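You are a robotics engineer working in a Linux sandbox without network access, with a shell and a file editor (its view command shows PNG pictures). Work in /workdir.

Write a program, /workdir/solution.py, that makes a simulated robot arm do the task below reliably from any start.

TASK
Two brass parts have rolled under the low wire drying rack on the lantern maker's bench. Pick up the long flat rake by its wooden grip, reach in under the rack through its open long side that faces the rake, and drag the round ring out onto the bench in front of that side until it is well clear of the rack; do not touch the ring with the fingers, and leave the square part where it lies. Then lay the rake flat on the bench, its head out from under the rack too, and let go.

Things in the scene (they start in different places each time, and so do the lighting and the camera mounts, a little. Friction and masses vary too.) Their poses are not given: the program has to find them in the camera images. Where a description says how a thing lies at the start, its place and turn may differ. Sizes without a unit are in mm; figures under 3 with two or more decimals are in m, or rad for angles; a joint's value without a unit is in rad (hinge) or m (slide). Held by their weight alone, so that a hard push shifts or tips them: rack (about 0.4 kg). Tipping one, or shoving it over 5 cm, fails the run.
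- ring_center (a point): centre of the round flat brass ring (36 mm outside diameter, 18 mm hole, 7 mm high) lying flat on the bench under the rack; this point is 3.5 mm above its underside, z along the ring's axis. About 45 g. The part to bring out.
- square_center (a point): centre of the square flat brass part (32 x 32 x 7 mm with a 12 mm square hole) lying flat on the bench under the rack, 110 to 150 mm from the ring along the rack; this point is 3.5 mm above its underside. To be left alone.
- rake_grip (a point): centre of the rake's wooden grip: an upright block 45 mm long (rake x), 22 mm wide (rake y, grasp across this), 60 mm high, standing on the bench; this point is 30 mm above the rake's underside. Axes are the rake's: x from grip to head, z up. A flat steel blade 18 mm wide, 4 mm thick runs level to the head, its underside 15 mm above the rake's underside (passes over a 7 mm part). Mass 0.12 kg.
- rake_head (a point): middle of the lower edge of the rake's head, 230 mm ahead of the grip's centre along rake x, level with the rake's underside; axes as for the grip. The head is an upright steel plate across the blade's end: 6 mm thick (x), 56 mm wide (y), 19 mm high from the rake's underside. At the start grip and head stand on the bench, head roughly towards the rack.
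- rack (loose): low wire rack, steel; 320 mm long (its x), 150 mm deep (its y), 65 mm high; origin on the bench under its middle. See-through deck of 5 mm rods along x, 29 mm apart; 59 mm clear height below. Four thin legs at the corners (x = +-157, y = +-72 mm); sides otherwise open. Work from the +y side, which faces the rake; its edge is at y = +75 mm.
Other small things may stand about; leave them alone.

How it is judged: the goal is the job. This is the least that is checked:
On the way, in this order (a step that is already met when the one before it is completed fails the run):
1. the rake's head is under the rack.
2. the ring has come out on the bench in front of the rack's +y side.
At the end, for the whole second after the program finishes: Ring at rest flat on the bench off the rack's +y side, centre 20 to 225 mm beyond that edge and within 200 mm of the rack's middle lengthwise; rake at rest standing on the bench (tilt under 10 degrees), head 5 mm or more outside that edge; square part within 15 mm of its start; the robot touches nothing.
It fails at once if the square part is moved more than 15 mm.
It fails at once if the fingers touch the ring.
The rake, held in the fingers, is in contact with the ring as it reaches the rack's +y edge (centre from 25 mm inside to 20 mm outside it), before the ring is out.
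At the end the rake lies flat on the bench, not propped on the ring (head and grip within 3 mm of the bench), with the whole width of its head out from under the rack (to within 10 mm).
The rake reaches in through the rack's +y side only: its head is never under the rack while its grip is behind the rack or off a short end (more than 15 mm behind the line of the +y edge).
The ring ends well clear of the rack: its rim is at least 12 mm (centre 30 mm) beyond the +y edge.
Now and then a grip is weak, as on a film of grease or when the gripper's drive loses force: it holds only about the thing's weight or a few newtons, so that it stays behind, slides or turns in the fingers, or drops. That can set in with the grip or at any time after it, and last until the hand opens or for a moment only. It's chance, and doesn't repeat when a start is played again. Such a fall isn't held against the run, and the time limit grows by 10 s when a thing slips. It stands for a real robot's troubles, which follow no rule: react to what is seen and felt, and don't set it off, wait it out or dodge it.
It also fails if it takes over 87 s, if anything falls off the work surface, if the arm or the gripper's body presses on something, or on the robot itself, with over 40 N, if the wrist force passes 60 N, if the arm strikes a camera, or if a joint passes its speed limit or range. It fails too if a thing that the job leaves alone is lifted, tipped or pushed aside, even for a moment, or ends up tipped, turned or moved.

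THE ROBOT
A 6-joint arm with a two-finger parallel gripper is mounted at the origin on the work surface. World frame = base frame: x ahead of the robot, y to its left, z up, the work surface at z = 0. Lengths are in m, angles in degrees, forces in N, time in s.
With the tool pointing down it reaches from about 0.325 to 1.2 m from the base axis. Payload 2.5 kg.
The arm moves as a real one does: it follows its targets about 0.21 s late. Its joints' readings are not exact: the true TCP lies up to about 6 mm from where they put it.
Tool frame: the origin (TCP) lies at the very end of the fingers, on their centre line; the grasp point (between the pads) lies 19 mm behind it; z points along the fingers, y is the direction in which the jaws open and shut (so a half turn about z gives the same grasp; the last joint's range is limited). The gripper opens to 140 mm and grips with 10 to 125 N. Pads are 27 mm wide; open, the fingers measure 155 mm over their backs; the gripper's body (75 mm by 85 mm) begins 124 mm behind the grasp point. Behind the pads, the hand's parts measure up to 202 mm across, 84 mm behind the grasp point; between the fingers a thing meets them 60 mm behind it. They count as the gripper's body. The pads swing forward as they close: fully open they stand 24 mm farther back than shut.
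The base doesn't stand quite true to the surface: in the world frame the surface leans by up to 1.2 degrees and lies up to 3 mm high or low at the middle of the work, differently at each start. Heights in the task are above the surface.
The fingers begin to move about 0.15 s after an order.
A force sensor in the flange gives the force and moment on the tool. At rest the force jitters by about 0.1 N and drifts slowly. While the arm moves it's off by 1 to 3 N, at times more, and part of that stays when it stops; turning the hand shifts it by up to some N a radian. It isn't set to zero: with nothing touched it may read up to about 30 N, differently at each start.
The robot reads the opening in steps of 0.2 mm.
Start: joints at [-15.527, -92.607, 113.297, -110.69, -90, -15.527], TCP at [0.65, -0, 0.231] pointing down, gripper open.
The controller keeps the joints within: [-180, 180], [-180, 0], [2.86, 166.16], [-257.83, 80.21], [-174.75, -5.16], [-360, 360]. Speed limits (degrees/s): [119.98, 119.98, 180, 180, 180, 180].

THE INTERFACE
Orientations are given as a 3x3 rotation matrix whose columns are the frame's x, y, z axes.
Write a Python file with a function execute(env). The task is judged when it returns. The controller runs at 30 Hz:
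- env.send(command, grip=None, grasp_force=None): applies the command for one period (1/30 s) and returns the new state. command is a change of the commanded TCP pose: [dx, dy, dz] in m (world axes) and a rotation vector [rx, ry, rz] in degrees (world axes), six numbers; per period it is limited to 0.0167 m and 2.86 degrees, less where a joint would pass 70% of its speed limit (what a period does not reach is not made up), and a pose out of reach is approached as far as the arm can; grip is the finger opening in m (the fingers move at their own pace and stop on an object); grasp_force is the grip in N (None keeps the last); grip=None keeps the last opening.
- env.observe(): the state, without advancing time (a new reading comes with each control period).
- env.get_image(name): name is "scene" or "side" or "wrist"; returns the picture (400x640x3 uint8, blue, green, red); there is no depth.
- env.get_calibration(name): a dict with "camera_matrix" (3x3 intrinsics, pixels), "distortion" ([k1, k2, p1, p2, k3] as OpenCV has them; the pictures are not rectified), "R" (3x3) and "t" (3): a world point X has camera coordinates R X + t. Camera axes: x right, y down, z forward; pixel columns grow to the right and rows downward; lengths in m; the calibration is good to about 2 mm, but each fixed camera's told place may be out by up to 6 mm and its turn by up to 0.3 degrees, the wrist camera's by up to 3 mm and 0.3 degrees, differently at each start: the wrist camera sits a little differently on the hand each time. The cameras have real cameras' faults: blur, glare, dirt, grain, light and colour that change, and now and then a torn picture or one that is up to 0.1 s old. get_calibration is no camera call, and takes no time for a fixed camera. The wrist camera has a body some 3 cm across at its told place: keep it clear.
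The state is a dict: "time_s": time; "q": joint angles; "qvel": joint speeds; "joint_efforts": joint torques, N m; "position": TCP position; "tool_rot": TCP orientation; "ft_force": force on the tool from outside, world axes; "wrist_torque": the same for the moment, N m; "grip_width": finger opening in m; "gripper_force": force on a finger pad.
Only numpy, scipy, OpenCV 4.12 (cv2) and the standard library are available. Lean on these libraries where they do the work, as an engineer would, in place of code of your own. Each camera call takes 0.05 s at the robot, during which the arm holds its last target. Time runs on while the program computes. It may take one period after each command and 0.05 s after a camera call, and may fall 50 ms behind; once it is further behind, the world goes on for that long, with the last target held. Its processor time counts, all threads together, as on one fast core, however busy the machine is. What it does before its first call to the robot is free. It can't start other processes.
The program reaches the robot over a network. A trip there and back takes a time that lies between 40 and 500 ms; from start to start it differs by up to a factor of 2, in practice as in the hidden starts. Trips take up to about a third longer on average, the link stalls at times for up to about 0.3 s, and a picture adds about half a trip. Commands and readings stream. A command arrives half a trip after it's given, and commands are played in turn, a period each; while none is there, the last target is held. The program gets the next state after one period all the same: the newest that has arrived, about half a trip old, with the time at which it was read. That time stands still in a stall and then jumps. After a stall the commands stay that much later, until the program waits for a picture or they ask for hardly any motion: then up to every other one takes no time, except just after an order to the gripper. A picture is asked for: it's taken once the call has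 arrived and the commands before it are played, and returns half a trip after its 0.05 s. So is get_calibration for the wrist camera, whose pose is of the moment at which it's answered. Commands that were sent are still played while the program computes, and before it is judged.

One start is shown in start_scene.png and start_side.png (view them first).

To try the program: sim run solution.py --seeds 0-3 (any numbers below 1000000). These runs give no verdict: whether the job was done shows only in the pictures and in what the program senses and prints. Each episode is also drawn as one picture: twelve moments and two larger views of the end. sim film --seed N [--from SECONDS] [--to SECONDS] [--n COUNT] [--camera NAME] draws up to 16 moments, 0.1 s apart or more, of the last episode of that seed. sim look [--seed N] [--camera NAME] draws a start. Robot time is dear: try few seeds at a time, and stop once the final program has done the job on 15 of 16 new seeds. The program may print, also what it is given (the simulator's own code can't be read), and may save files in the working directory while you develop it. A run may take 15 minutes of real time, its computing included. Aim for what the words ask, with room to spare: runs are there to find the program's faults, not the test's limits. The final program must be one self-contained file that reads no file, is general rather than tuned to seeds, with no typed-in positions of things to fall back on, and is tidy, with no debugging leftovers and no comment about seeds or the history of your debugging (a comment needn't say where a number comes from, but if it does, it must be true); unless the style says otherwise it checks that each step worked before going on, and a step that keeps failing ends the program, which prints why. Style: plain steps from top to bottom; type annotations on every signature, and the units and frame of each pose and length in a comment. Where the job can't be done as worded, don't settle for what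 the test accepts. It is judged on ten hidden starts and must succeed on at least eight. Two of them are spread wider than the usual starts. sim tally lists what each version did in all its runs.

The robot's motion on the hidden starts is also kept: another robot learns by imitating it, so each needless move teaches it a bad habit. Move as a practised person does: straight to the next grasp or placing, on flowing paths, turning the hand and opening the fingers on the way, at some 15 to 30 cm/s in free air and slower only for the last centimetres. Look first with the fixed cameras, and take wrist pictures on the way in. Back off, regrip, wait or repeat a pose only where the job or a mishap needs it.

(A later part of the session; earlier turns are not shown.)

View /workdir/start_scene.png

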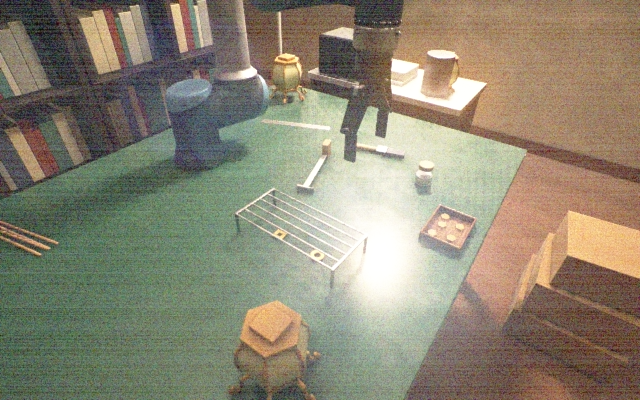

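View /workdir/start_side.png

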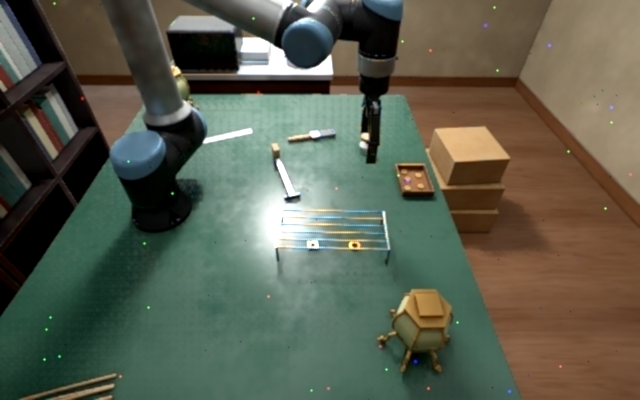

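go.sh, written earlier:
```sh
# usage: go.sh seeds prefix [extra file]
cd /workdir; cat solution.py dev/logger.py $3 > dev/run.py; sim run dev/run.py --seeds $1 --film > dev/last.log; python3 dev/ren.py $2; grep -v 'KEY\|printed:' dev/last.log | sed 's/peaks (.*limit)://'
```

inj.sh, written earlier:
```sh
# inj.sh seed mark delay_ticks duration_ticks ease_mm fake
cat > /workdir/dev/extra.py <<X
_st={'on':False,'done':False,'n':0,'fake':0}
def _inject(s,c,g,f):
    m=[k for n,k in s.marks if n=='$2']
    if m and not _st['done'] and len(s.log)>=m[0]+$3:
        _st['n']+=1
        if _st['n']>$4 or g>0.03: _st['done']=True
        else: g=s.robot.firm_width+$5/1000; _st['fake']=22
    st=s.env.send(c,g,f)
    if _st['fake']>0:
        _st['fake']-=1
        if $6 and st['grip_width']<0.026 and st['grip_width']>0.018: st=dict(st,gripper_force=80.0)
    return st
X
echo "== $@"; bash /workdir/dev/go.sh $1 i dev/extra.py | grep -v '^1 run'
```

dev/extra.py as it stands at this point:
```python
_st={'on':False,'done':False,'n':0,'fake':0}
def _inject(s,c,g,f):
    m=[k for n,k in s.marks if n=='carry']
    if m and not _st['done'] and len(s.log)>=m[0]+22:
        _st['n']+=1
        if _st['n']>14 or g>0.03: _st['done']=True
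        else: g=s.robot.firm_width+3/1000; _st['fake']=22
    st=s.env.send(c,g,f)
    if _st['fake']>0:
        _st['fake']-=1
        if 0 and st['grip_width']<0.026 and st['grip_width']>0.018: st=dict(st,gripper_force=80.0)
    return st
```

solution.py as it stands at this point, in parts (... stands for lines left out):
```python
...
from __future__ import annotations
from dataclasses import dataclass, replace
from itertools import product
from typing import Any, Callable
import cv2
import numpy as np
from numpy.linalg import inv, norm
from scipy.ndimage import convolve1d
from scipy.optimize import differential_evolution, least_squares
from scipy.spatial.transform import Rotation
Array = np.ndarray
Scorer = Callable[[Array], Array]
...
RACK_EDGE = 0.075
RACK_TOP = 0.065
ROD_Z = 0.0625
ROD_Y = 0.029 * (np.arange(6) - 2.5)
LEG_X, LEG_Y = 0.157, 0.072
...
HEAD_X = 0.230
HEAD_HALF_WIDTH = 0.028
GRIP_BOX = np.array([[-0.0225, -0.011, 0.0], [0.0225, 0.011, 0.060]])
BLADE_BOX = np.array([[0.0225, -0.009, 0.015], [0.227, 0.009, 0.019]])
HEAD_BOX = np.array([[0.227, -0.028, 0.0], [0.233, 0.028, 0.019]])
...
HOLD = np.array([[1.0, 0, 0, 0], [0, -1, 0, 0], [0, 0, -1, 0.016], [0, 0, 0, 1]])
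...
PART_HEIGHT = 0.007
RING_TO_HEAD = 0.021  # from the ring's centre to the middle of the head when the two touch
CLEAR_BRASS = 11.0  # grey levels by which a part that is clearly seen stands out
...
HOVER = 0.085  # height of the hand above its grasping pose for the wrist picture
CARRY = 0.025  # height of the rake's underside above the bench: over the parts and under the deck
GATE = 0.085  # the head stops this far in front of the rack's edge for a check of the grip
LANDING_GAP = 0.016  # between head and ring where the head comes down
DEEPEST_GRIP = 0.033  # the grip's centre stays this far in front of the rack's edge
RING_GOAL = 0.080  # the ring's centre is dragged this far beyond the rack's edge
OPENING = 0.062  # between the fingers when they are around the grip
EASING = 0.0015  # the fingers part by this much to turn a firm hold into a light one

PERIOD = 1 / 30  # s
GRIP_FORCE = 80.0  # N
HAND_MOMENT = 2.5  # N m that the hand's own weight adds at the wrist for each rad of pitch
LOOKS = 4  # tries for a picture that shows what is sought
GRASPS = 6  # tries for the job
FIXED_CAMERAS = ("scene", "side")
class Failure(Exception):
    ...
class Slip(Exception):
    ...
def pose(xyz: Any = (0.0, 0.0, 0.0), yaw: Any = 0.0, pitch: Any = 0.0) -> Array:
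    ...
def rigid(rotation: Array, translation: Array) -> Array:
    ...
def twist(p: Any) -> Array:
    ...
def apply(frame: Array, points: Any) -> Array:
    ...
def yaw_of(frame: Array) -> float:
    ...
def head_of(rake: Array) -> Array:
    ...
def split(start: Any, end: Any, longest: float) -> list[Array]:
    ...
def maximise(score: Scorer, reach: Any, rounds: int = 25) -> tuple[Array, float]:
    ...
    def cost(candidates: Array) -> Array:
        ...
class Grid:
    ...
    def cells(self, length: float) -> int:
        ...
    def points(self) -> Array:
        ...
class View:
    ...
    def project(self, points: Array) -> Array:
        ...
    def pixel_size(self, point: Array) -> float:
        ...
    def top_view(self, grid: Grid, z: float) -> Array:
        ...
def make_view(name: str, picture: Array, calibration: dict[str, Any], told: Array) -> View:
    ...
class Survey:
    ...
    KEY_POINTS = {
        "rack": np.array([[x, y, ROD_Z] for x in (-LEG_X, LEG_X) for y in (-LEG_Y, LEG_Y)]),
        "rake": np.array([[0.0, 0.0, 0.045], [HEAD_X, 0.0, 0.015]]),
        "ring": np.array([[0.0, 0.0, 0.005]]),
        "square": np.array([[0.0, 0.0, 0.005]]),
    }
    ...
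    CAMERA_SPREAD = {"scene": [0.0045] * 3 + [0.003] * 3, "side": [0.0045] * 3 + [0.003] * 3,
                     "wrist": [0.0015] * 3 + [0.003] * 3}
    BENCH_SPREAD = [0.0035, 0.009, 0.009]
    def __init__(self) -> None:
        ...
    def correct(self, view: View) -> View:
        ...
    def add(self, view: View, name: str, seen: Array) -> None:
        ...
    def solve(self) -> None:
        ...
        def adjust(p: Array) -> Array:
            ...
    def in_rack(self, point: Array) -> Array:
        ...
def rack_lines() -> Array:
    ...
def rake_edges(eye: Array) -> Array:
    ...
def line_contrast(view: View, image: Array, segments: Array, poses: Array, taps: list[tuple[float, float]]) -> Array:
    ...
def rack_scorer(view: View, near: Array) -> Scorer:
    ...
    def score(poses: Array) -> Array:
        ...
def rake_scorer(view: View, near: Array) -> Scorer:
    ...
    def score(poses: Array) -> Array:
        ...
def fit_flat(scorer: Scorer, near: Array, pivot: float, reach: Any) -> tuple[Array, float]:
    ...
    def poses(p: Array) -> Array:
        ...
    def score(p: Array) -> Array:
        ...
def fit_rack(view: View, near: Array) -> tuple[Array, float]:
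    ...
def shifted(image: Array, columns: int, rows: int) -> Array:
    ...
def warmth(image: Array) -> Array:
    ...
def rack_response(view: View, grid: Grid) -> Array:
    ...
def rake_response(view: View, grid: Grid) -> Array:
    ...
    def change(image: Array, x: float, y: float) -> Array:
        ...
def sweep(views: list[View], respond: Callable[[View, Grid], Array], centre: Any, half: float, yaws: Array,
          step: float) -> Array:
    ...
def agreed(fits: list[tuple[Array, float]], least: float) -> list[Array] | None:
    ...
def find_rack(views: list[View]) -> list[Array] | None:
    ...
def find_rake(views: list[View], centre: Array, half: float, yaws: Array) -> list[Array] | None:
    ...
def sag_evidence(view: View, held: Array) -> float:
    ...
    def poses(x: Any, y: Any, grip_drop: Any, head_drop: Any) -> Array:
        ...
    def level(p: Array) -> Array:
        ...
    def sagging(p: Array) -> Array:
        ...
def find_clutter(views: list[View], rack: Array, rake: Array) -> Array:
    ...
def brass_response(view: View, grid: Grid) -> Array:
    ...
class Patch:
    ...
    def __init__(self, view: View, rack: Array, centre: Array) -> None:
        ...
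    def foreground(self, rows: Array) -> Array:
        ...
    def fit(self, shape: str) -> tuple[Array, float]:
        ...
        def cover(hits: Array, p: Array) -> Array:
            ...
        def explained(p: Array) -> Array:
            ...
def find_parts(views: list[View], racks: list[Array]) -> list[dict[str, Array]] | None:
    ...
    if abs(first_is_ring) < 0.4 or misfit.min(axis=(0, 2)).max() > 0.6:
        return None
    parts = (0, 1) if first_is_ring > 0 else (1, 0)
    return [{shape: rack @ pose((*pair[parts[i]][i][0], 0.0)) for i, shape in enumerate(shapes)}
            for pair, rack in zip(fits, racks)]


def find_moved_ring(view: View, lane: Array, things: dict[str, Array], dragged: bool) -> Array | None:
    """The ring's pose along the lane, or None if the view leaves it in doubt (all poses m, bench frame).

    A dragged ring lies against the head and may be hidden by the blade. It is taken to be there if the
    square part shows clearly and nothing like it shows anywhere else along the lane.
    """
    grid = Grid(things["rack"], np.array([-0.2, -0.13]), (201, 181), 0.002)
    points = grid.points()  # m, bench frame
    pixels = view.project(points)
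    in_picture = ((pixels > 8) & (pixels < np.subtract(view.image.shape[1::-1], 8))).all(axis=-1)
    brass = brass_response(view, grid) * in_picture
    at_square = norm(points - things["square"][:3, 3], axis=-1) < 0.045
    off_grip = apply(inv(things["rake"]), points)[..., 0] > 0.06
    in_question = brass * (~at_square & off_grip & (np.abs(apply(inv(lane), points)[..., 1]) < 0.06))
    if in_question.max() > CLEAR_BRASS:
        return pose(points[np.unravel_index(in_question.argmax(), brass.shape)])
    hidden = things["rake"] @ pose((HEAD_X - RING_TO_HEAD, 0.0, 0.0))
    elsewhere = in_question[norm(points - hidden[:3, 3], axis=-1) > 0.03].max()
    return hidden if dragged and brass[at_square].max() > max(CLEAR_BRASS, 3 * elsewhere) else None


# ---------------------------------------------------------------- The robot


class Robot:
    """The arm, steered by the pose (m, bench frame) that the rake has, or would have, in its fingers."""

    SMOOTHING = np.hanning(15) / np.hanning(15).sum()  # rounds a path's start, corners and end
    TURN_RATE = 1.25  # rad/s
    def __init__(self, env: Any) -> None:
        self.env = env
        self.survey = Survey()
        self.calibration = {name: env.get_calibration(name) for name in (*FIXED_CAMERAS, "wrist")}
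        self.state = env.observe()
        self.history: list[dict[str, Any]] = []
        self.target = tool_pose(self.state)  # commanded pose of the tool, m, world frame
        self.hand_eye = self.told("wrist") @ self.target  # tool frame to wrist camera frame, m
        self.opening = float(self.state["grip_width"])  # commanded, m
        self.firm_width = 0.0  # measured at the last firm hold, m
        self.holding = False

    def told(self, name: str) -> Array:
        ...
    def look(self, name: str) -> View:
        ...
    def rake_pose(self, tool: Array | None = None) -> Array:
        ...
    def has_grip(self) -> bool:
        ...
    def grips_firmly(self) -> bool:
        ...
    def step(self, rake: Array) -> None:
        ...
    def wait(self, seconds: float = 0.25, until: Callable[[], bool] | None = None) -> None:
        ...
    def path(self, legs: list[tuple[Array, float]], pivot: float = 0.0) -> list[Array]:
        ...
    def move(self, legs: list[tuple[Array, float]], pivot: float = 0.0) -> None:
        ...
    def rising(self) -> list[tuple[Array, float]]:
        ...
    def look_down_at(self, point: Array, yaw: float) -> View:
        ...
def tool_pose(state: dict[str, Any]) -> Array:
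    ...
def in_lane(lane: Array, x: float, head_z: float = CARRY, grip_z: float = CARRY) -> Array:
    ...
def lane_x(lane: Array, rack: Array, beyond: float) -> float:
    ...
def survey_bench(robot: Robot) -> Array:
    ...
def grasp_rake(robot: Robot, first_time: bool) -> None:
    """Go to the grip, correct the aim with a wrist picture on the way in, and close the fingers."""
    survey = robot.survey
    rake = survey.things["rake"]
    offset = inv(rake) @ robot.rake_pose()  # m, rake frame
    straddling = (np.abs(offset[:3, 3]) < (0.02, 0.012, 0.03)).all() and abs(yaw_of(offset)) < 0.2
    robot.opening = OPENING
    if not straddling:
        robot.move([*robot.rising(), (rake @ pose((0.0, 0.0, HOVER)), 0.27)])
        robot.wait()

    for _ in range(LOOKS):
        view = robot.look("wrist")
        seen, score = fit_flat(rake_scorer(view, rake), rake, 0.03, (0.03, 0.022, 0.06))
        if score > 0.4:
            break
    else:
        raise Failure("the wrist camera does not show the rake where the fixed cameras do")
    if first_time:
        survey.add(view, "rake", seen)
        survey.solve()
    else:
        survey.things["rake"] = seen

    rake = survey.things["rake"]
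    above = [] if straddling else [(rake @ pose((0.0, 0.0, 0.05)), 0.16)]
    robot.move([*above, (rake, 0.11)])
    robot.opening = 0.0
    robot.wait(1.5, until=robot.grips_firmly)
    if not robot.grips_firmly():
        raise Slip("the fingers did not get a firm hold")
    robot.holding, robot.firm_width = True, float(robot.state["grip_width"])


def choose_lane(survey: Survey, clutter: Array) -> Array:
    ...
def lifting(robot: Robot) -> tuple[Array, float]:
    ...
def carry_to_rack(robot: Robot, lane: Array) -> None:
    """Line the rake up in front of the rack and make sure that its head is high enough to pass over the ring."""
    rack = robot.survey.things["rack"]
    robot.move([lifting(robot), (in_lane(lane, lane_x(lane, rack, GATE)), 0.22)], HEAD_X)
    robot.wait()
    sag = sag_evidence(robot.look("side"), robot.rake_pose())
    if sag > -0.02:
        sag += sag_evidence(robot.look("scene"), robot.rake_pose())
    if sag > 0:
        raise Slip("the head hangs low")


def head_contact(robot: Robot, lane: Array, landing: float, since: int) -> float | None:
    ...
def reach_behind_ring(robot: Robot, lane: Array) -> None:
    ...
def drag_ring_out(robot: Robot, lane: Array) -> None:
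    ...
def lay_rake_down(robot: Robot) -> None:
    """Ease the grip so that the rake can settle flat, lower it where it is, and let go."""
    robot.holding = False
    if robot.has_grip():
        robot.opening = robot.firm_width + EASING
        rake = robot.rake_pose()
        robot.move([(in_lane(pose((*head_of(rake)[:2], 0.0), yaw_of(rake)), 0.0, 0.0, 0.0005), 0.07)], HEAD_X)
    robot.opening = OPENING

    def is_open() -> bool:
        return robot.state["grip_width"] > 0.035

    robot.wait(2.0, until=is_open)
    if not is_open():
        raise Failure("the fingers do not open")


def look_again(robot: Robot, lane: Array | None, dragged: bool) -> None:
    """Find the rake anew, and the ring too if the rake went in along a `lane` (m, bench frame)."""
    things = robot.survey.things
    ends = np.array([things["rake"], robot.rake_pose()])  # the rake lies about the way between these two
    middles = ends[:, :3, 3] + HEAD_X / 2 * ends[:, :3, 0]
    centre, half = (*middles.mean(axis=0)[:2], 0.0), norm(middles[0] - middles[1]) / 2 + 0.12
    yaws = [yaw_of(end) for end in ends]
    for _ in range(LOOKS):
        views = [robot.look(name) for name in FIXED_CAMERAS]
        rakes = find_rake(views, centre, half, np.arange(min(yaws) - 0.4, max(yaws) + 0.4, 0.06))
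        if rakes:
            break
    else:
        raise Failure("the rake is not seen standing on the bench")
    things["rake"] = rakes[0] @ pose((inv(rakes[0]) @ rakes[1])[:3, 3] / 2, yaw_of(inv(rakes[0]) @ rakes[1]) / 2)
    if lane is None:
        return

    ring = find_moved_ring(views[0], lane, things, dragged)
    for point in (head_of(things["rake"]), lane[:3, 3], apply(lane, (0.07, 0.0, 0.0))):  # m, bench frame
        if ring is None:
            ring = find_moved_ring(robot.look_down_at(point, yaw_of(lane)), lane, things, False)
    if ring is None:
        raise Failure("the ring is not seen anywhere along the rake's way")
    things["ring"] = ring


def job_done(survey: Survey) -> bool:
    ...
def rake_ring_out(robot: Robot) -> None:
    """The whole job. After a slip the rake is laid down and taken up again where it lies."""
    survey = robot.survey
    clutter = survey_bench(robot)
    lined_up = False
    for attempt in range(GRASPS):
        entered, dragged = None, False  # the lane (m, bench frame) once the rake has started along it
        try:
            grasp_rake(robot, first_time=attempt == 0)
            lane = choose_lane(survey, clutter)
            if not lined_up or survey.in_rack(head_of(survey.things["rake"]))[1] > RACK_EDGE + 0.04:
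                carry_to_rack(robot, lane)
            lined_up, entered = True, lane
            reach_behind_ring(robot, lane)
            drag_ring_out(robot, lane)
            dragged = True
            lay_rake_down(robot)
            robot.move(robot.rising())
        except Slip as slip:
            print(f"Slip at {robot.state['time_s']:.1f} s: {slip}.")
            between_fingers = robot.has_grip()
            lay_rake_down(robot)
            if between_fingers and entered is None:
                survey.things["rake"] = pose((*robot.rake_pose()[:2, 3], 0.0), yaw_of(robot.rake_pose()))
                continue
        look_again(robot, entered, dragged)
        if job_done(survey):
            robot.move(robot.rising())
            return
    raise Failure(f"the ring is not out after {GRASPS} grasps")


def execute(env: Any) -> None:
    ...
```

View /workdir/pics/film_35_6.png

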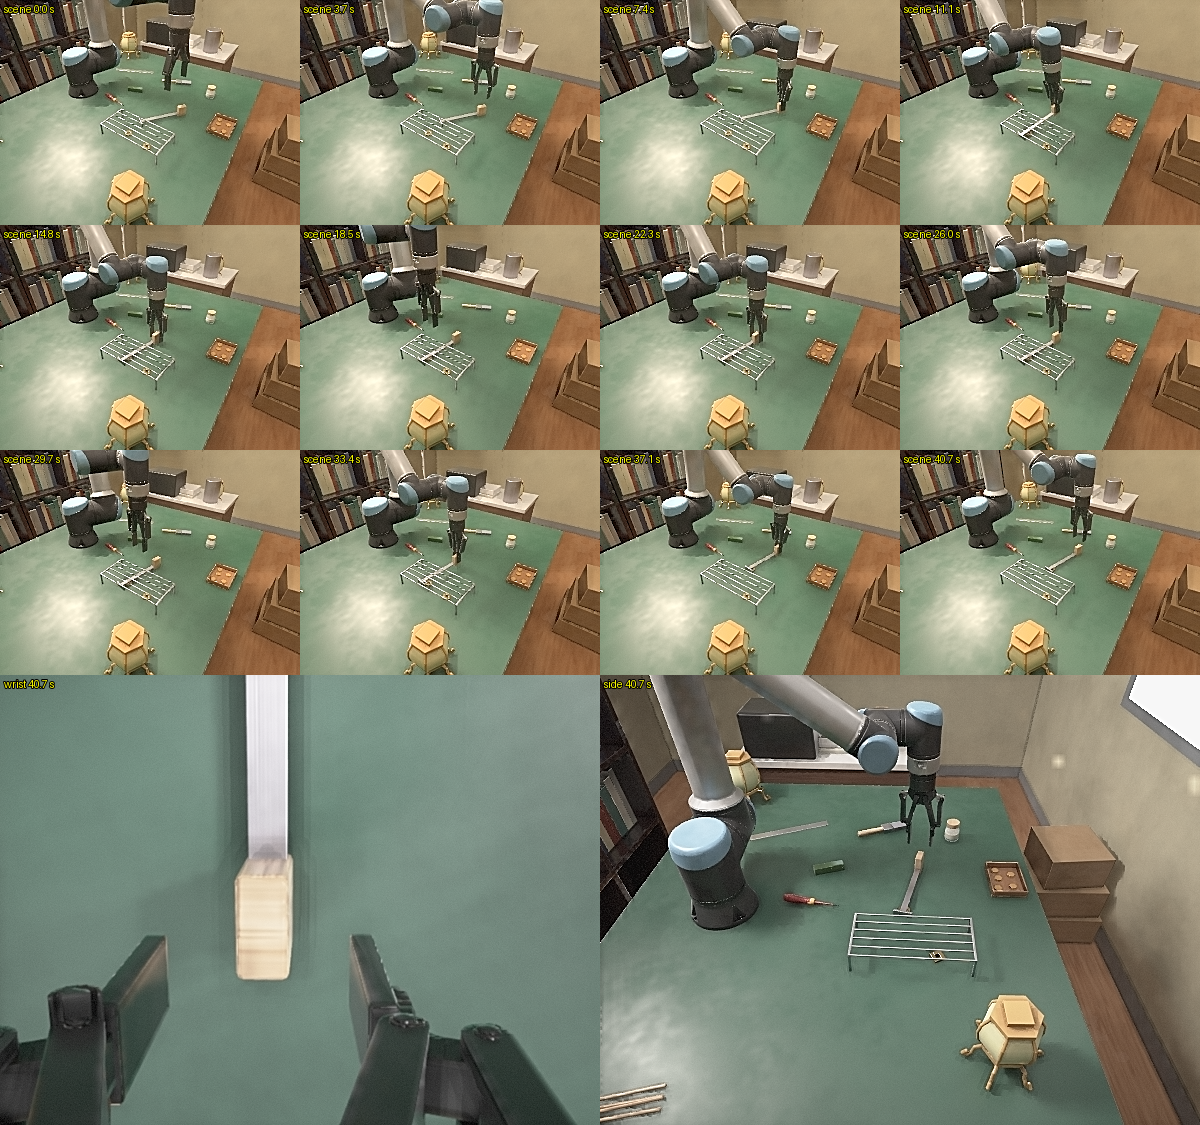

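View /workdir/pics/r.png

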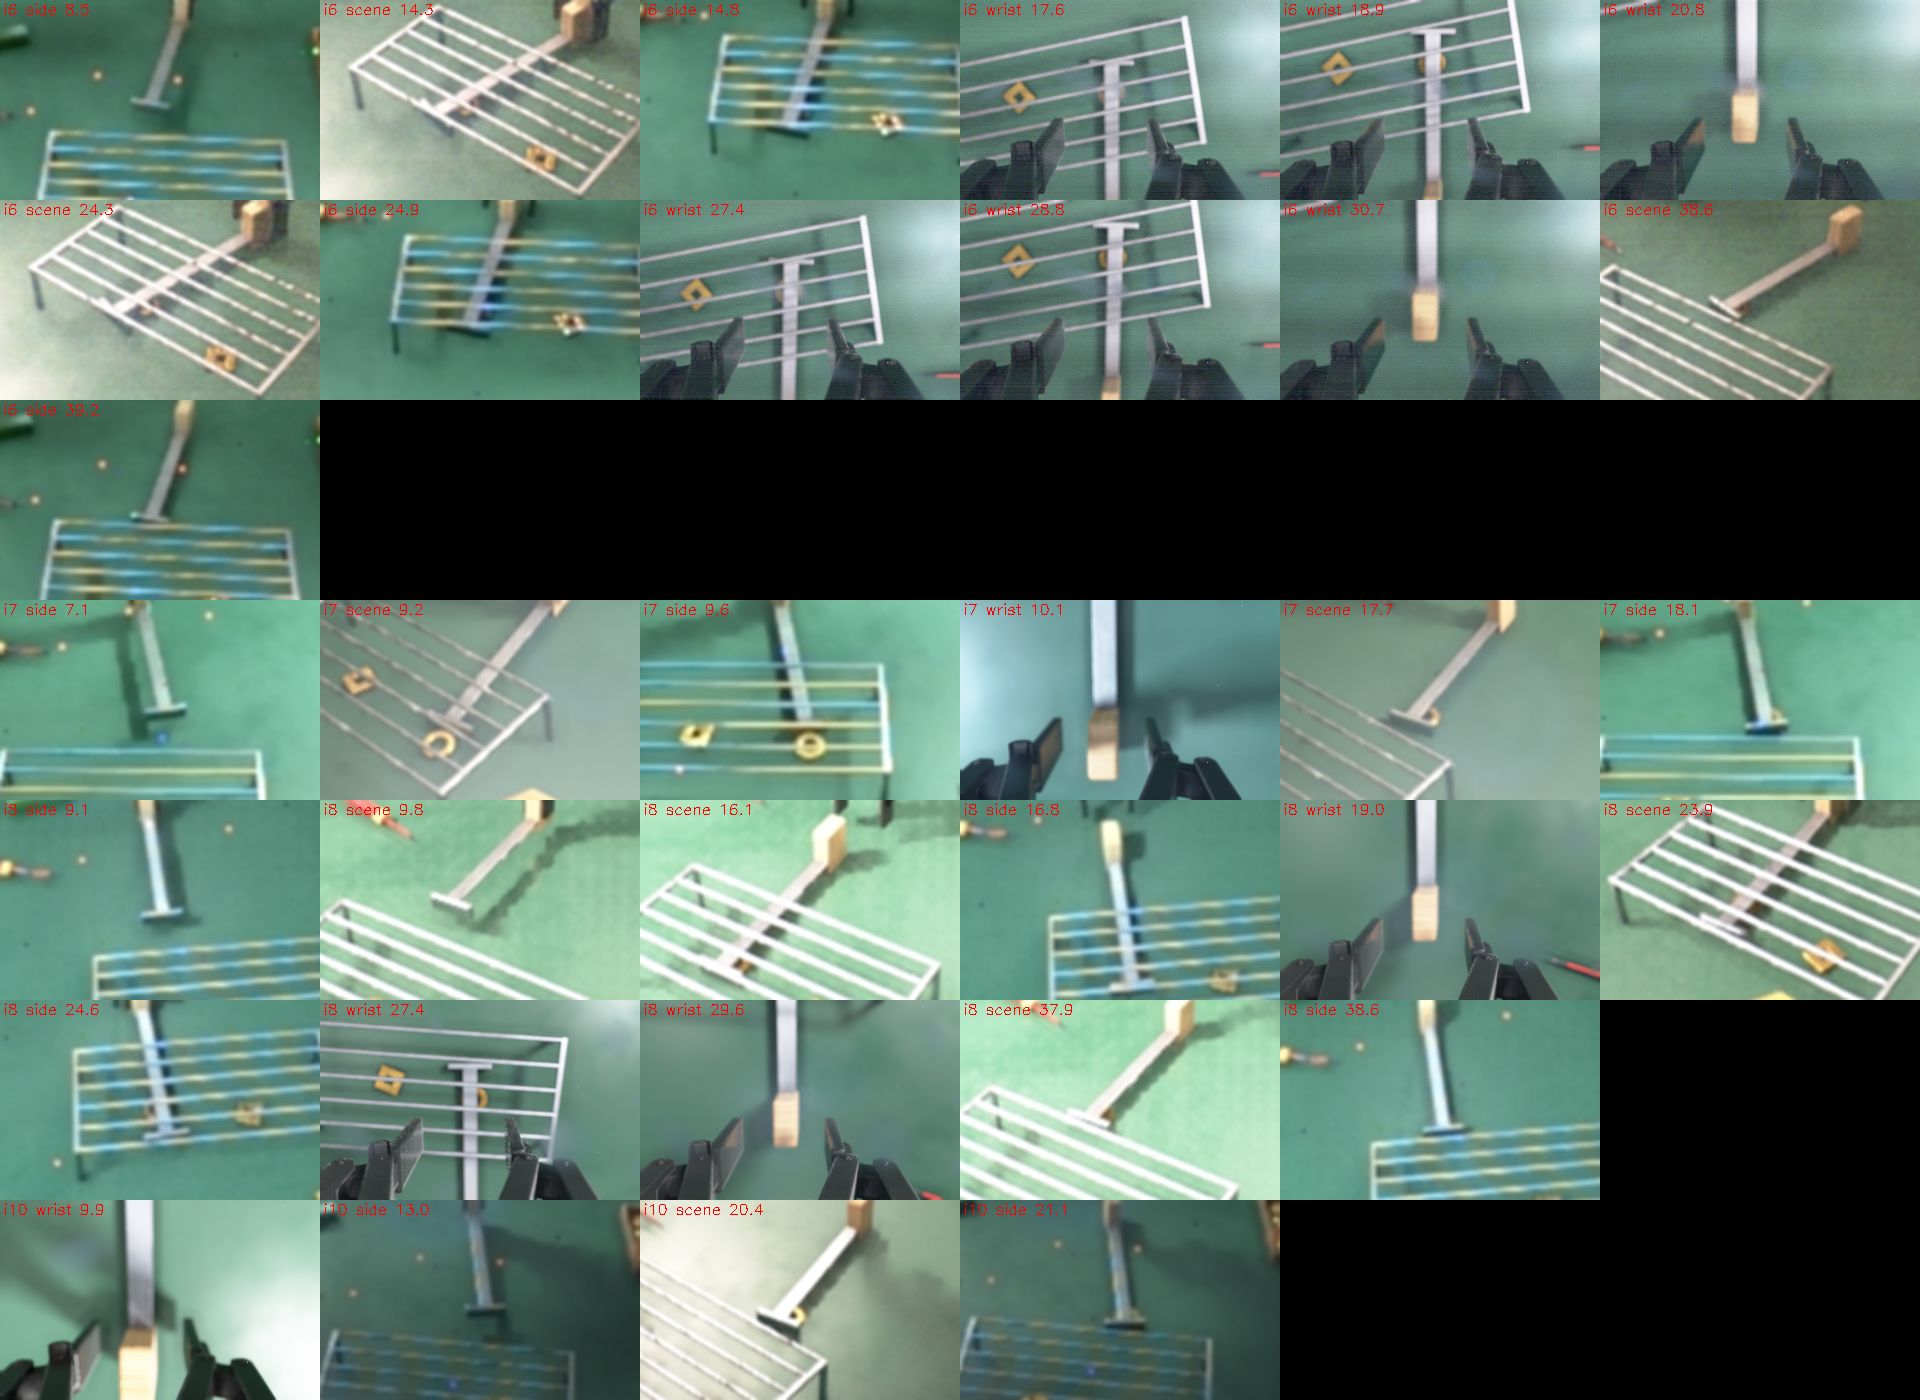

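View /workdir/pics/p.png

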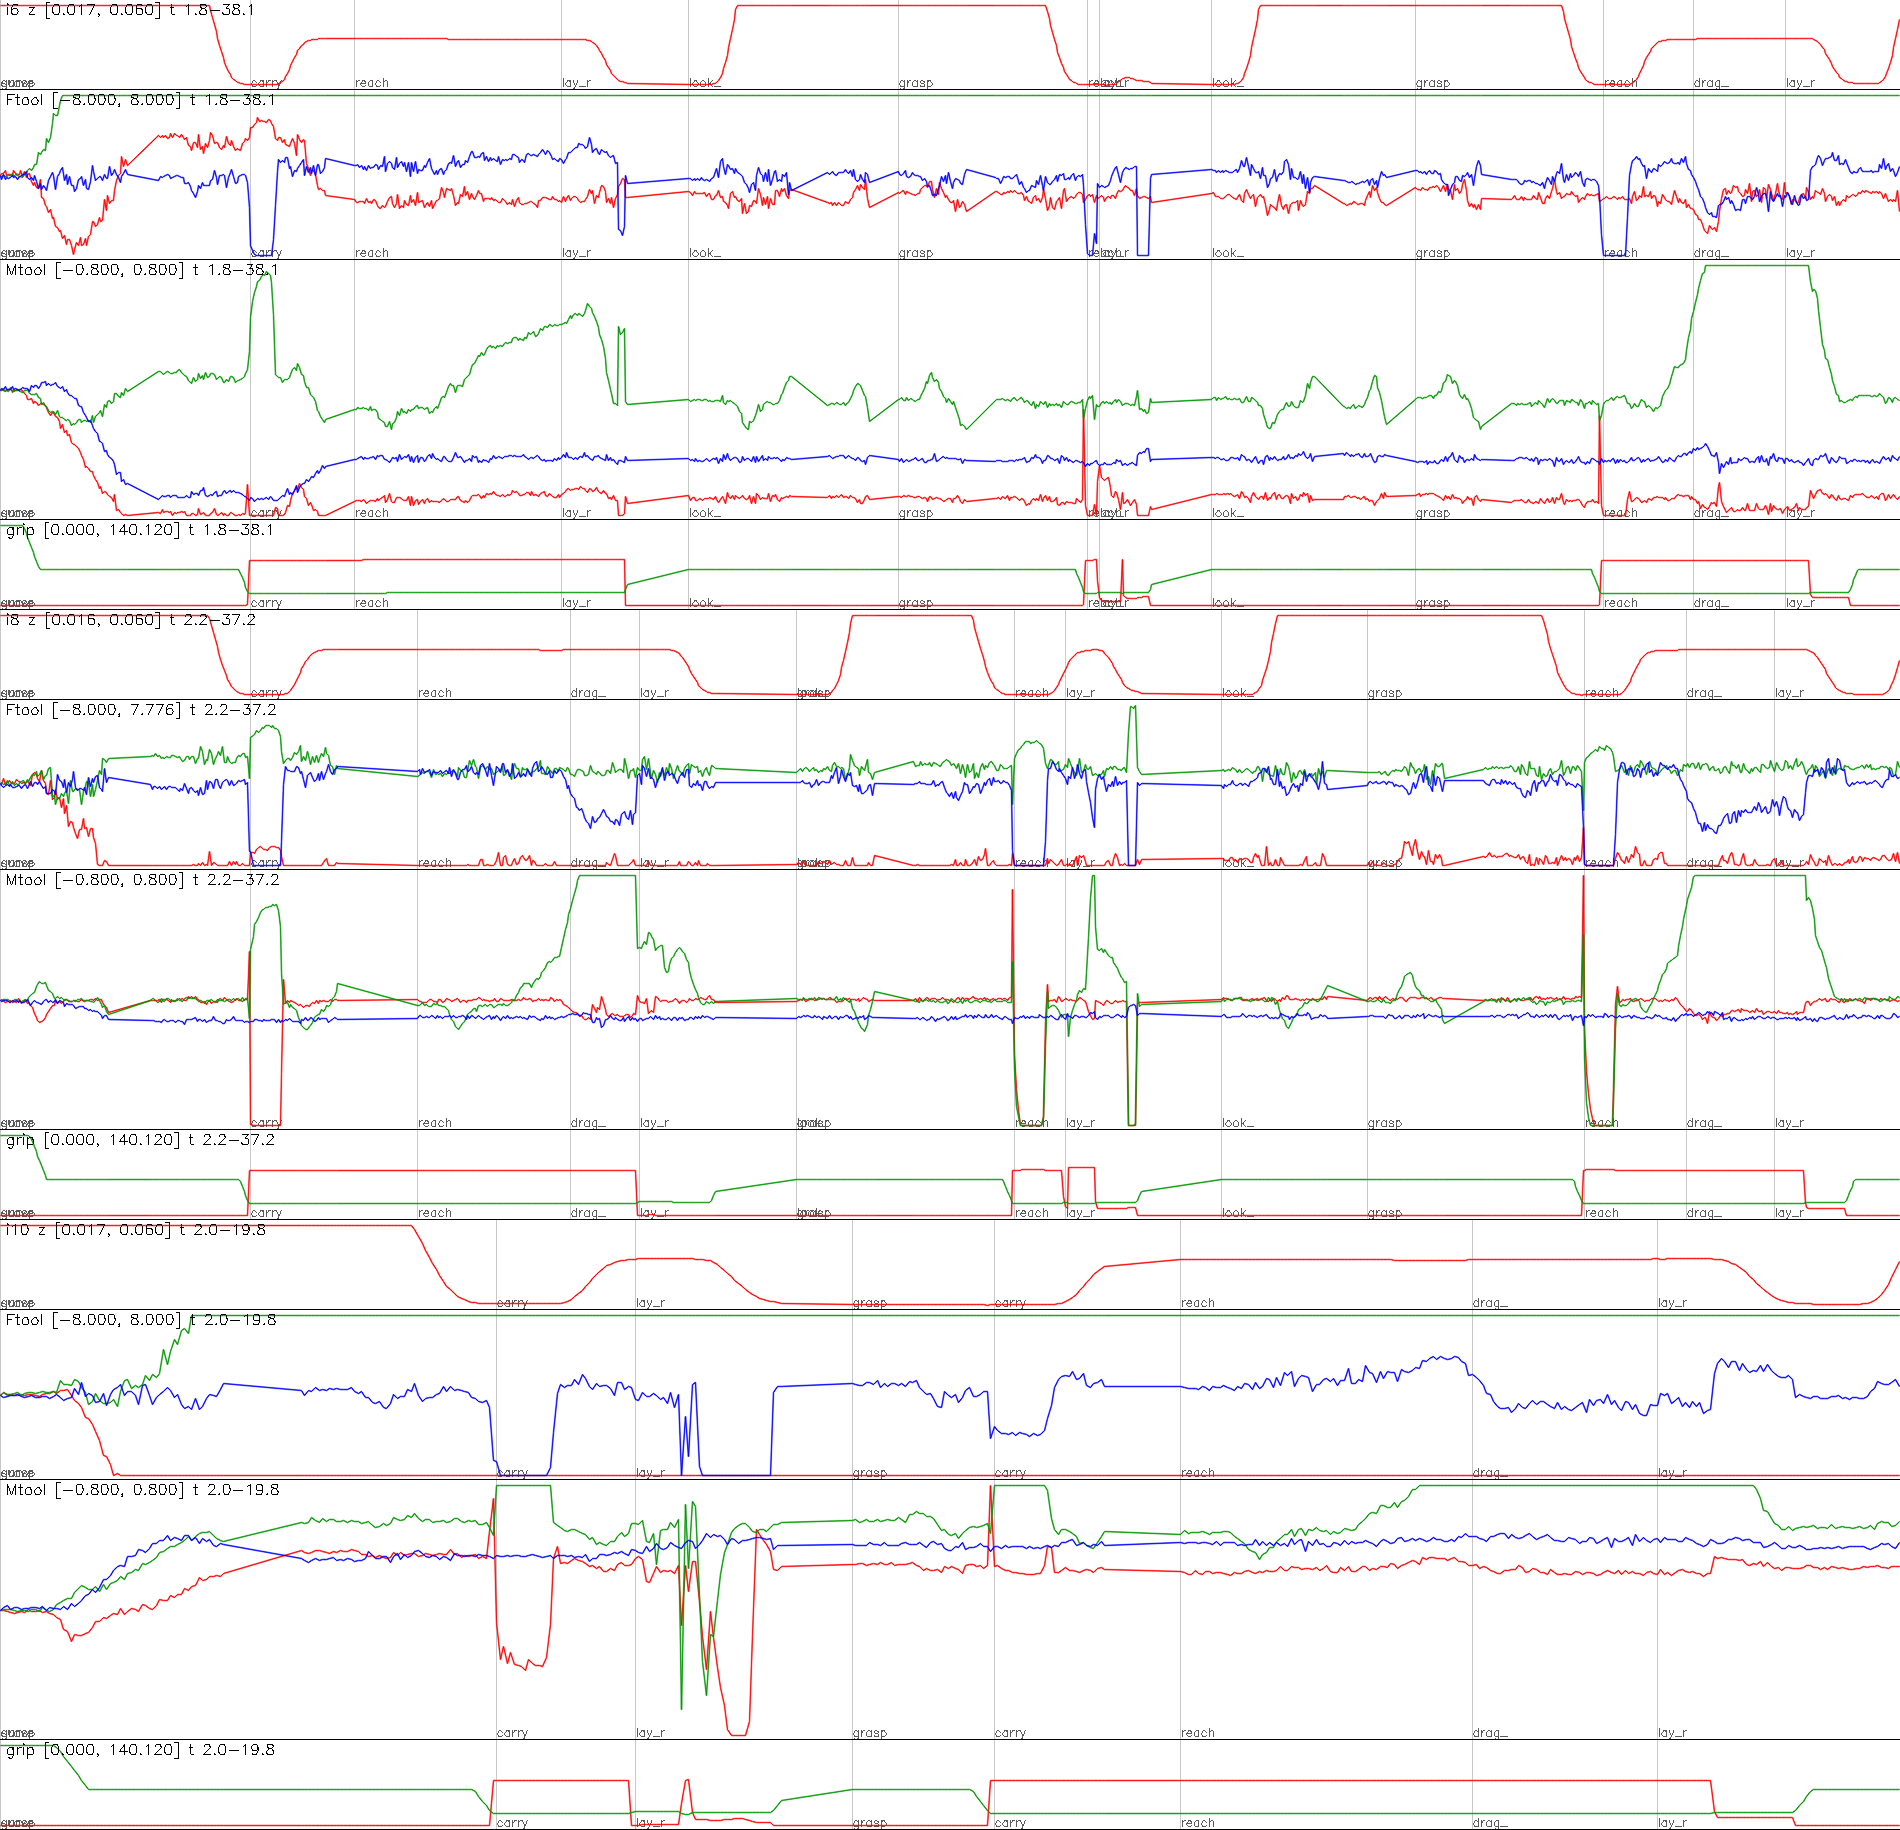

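```bash
cd /workdir; python3 - <<'E'
import pickle,glob,numpy as np
for f in sorted(glob.glob('data/[bi]*.pkl')):
    d=pickle.load(open(f,'rb')); L=d['log']; m=d['marks']
    for i,(n,k) in enumerate(m):
        if n=='lay_r' and m[i-1][0]=='drag_':
            print(f,'cmd %.2f'%(L[k][1]*1000),'before %.2f %.0f'%(L[k-30][2]['grip_width']*1000,L[k-30][2]['gripper_force']),'after %.2f %.1f'%(L[k+26][2]['grip_width']*1000,L[k+26][2]['gripper_force']))
E
```

```text
data/b1.pkl cmd 21.69 before 20.09 78 after 21.82 9.0
data/b2.pkl cmd 21.44 before 19.84 79 after 21.58 15.9
data/b3.pkl cmd 21.69 before 20.09 79 after 21.82 8.9
data/b4.pkl cmd 21.94 before 20.09 78 after 22.07 1.9
data/i10.pkl cmd 21.59 before 20.09 78 after 21.82 12.9
data/i5.pkl cmd 21.59 before 20.09 79 after 21.58 12.6
data/i6.pkl cmd 21.59 before 20.09 79 after 21.58 12.6
data/i7.pkl cmd 21.59 before 20.09 79 after 21.58 12.0
data/i8.pkl cmd 21.59 before 20.09 79 after 21.58 0.0
data/i8.pkl cmd 21.59 before 20.09 79 after 21.58 12.0
data/i9.pkl cmd 21.59 before 19.84 80 after 22.57 80.0
data/i9.pkl cmd 21.59 before 19.84 79 after 21.58 11.6
```

```bash
cd /workdir; python3 - <<'E'
s=open('solution.py').read()
def rep(a,b):
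    global s
    assert s.count(a)==1,a
    s=s.replace(a,b)
def between(a,b,new):
    global s
    i=s.index(a); j=s.index(b,i); s=s[:i]+new+s[j:]
rep("EASING = 0.0015  # the fingers part by this much to turn a firm hold into a light one","LIGHT_HOLD = 0.0217  # opening at which the pads press on the grip with about 9 N")
rep("        self.firm_width = 0.0  # measured at the last firm hold, m\n","")
rep('robot.holding, robot.firm_width = True, float(robot.state["grip_width"])','robot.holding = True')
rep("robot.firm_width + EASING","LIGHT_HOLD")
rep("things: dict[str, Array], dragged: bool)","things: dict[str, Array])")
rep('''    A dragged ring lies against the head and may be hidden by the blade. It is taken to be there if the
    square part shows clearly and nothing like it shows anywhere else along the lane.
''','''    The blade can hide the ring. The ring is taken to be under it if the square part shows clearly and nothing
    like it shows anywhere else along the lane: where it was before, or against the head if that has passed there.
''')
between('    off_grip = apply(','# ---------------------------------------------------------------- The robot','''    x, y, _ = np.moveaxis(apply(inv(things["rake"]), points), -1, 0)  # m, rake frame
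    in_question = brass * (~at_square & (x > 0.06) & (np.abs(apply(inv(lane), points)[..., 1]) < 0.06))
    if in_question.max() > CLEAR_BRASS:
        return pose(points[np.unravel_index(in_question.argmax(), brass.shape)])
    elsewhere = in_question[(x > HEAD_X) | (np.abs(y) > HEAD_HALF_WIDTH)].max(initial=0.0)
    if brass[at_square].max() < max(CLEAR_BRASS, 3 * elsewhere):
        return None
    before = apply(inv(things["rake"]), things["ring"][:3, 3])[0]  # x, m, rake frame
    return things["rake"] @ pose((min(before, HEAD_X - RING_TO_HEAD), 0.0, 0.0))


''')
rep("lane: Array | None, dragged: bool)","lane: Array | None)")
rep("lane, things, dragged)","lane, things)")
rep("lane, things, False)","lane, things)")
rep("entered, dragged = None, False  #","entered = None  #")
rep("            dragged = True\n","")
rep("look_again(robot, entered, dragged)","look_again(robot, entered)")
rep('''    if sag > -0.02:
        sag += sag_evidence(robot.look("scene"), robot.rake_pose())
    if sag > 0:''','''    if sag > -0.01:
        sag += sag_evidence(robot.look("scene"), robot.rake_pose())
    if sag > 0.03:''')
open('solution.py','w').write(s)
E
sed -i 's/s.robot.firm_width/0.0201/' dev/inj.sh
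cat > dev/doubt.py <<'E'
_fp=find_parts
def find_parts(v,r): return _fp(v,r) if len(v)==1 else None
E
bash dev/go.sh 11-12 g dev/doubt.py;  bash dev/inj.sh 13 reach 2 9999 1.87 1; bash dev/inj.sh 14 reach 0 8 1.87 1; bash dev/inj.sh 15 reach 25 30 4 0
```

```text
seed 11: ran (21.65 s, 0.64 s of it while the program computed)
   {'wrist_N': 17.0, 'joint_speed': 0.32}
    Done: the ring lies 75 mm in front of the rack.
    ok(0.94 0.84) | ok(0.65 0.65) | wristfit 0.75 [-10.  -3.] | sag(side) -0.048 | contact -0.9 cmd -7.4 | ok(0.63 0.64) | ring(scene) [209.   0.]
seed 12: ran (19.48 s, 0.59 s of it while the program computed)
   {'wrist_N': 17.16, 'joint_speed': 0.36}
    Done: the ring lies 90 mm in front of the rack.
    ok(0.81 0.86) | ok(0.59 0.51) | wristfit 0.75 [-2. -3.] | sag(side) -0.105 | contact 2.1 cmd -4.5 | ok(0.56 0.59) | ring(scene) [209.   0.]
seed 11 drawn, picture: /workdir/pics/film_41_11.png
seed 12 drawn, picture: /workdir/pics/film_41_12.png
2 run
== 13 reach 2 9999 1.87 1
seed 13: ran (24.23 s, 0.69 s of it while the program computed)
   {'wrist_N': 11.63, 'joint_speed': 0.38}
    Slip at 11.9 s: the head was not felt to touch the bench.
    Done: the ring lies 99 mm in front of the rack.
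    ok(0.77 0.72) | ok(0.66 0.65) | wristfit 0.72 [-6. -8.] | sag(side) -0.074 | ok(0.60 0.56) | ring(scene) [257.   5.] | wristfit 0.62 [1. 3.] | contact -1.9 cmd -6.6 | ok(0.59 0.59) | ring(scene) [192.  18.]
seed 13 drawn, picture: /workdir/pics/film_42_13.png
== 14 reach 0 8 1.87 1
seed 14: ran (30.47 s, 0.85 s of it while the program computed)
   {'wrist_N': 22.9, 'joint_speed': 0.5}
    Slip at 5.9 s: the pads press with 32 N at 21 mm.
    Slip at 14.3 s: the head was not felt to touch the bench.
    Slip at 18.2 s: the pads press with 43 N at 21 mm.
    Done: the ring lies 83 mm in front of the rack.
    ok(0.73 0.62) | ok(0.59 0.52) | wristfit 0.70 [-3. -4.] | wristfit 0.71 [-0.  0.] | sag(side) -0.017 | ok(0.53 0.51) | ring(scene) [252.  -0.] | wristfit 0.66 [-3.  2.] | ok(0.54 0.51) | ring(scene) [253.   3.] | wristfit 0.65 [0. 2.] | contact -1.3 cmd -6.1 | ok(0.58 0.52) | ring(scene) [205.   4.]
seed 14 drawn, picture: /workdir/pics/film_43_14.png
== 15 reach 25 30 4 0
seed 15: ran (32.04 s, 0.95 s of it while the program computed)
   {'wrist_N': 13.46, 'joint_speed': 0.5}
    Slip at 9.2 s: the pads press with 2 N at 22 mm.
    Slip at 15.3 s: the pads press with 27 N at 21 mm.
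    Slip at 20.1 s: the pads press with 47 N at 21 mm.
    Done: the ring lies 79 mm in front of the rack.
    ok(0.66 0.79) | ok(0.50 0.42) | wristfit 0.75 [ 1. -3.] | sag(side) 0.000 | sag(scene) -0.113 | ok(0.40 0.47) | ring(scene) [271.  -0.] | wristfit 0.74 [-8.  0.] | ok(0.52 0.52) | ring(scene) [269.  -2.] | wristfit 0.75 [-9.  1.] | ok(0.49 0.54) | ring(scene) [190.  -1.] | wristfit 0.73 [-6.  1.] | contact -0.8 cmd -5.7 | ok(0.54 0.47) | ring(scene) [209.   0.]
seed 15 drawn, picture: /workdir/pics/film_44_15.png
```

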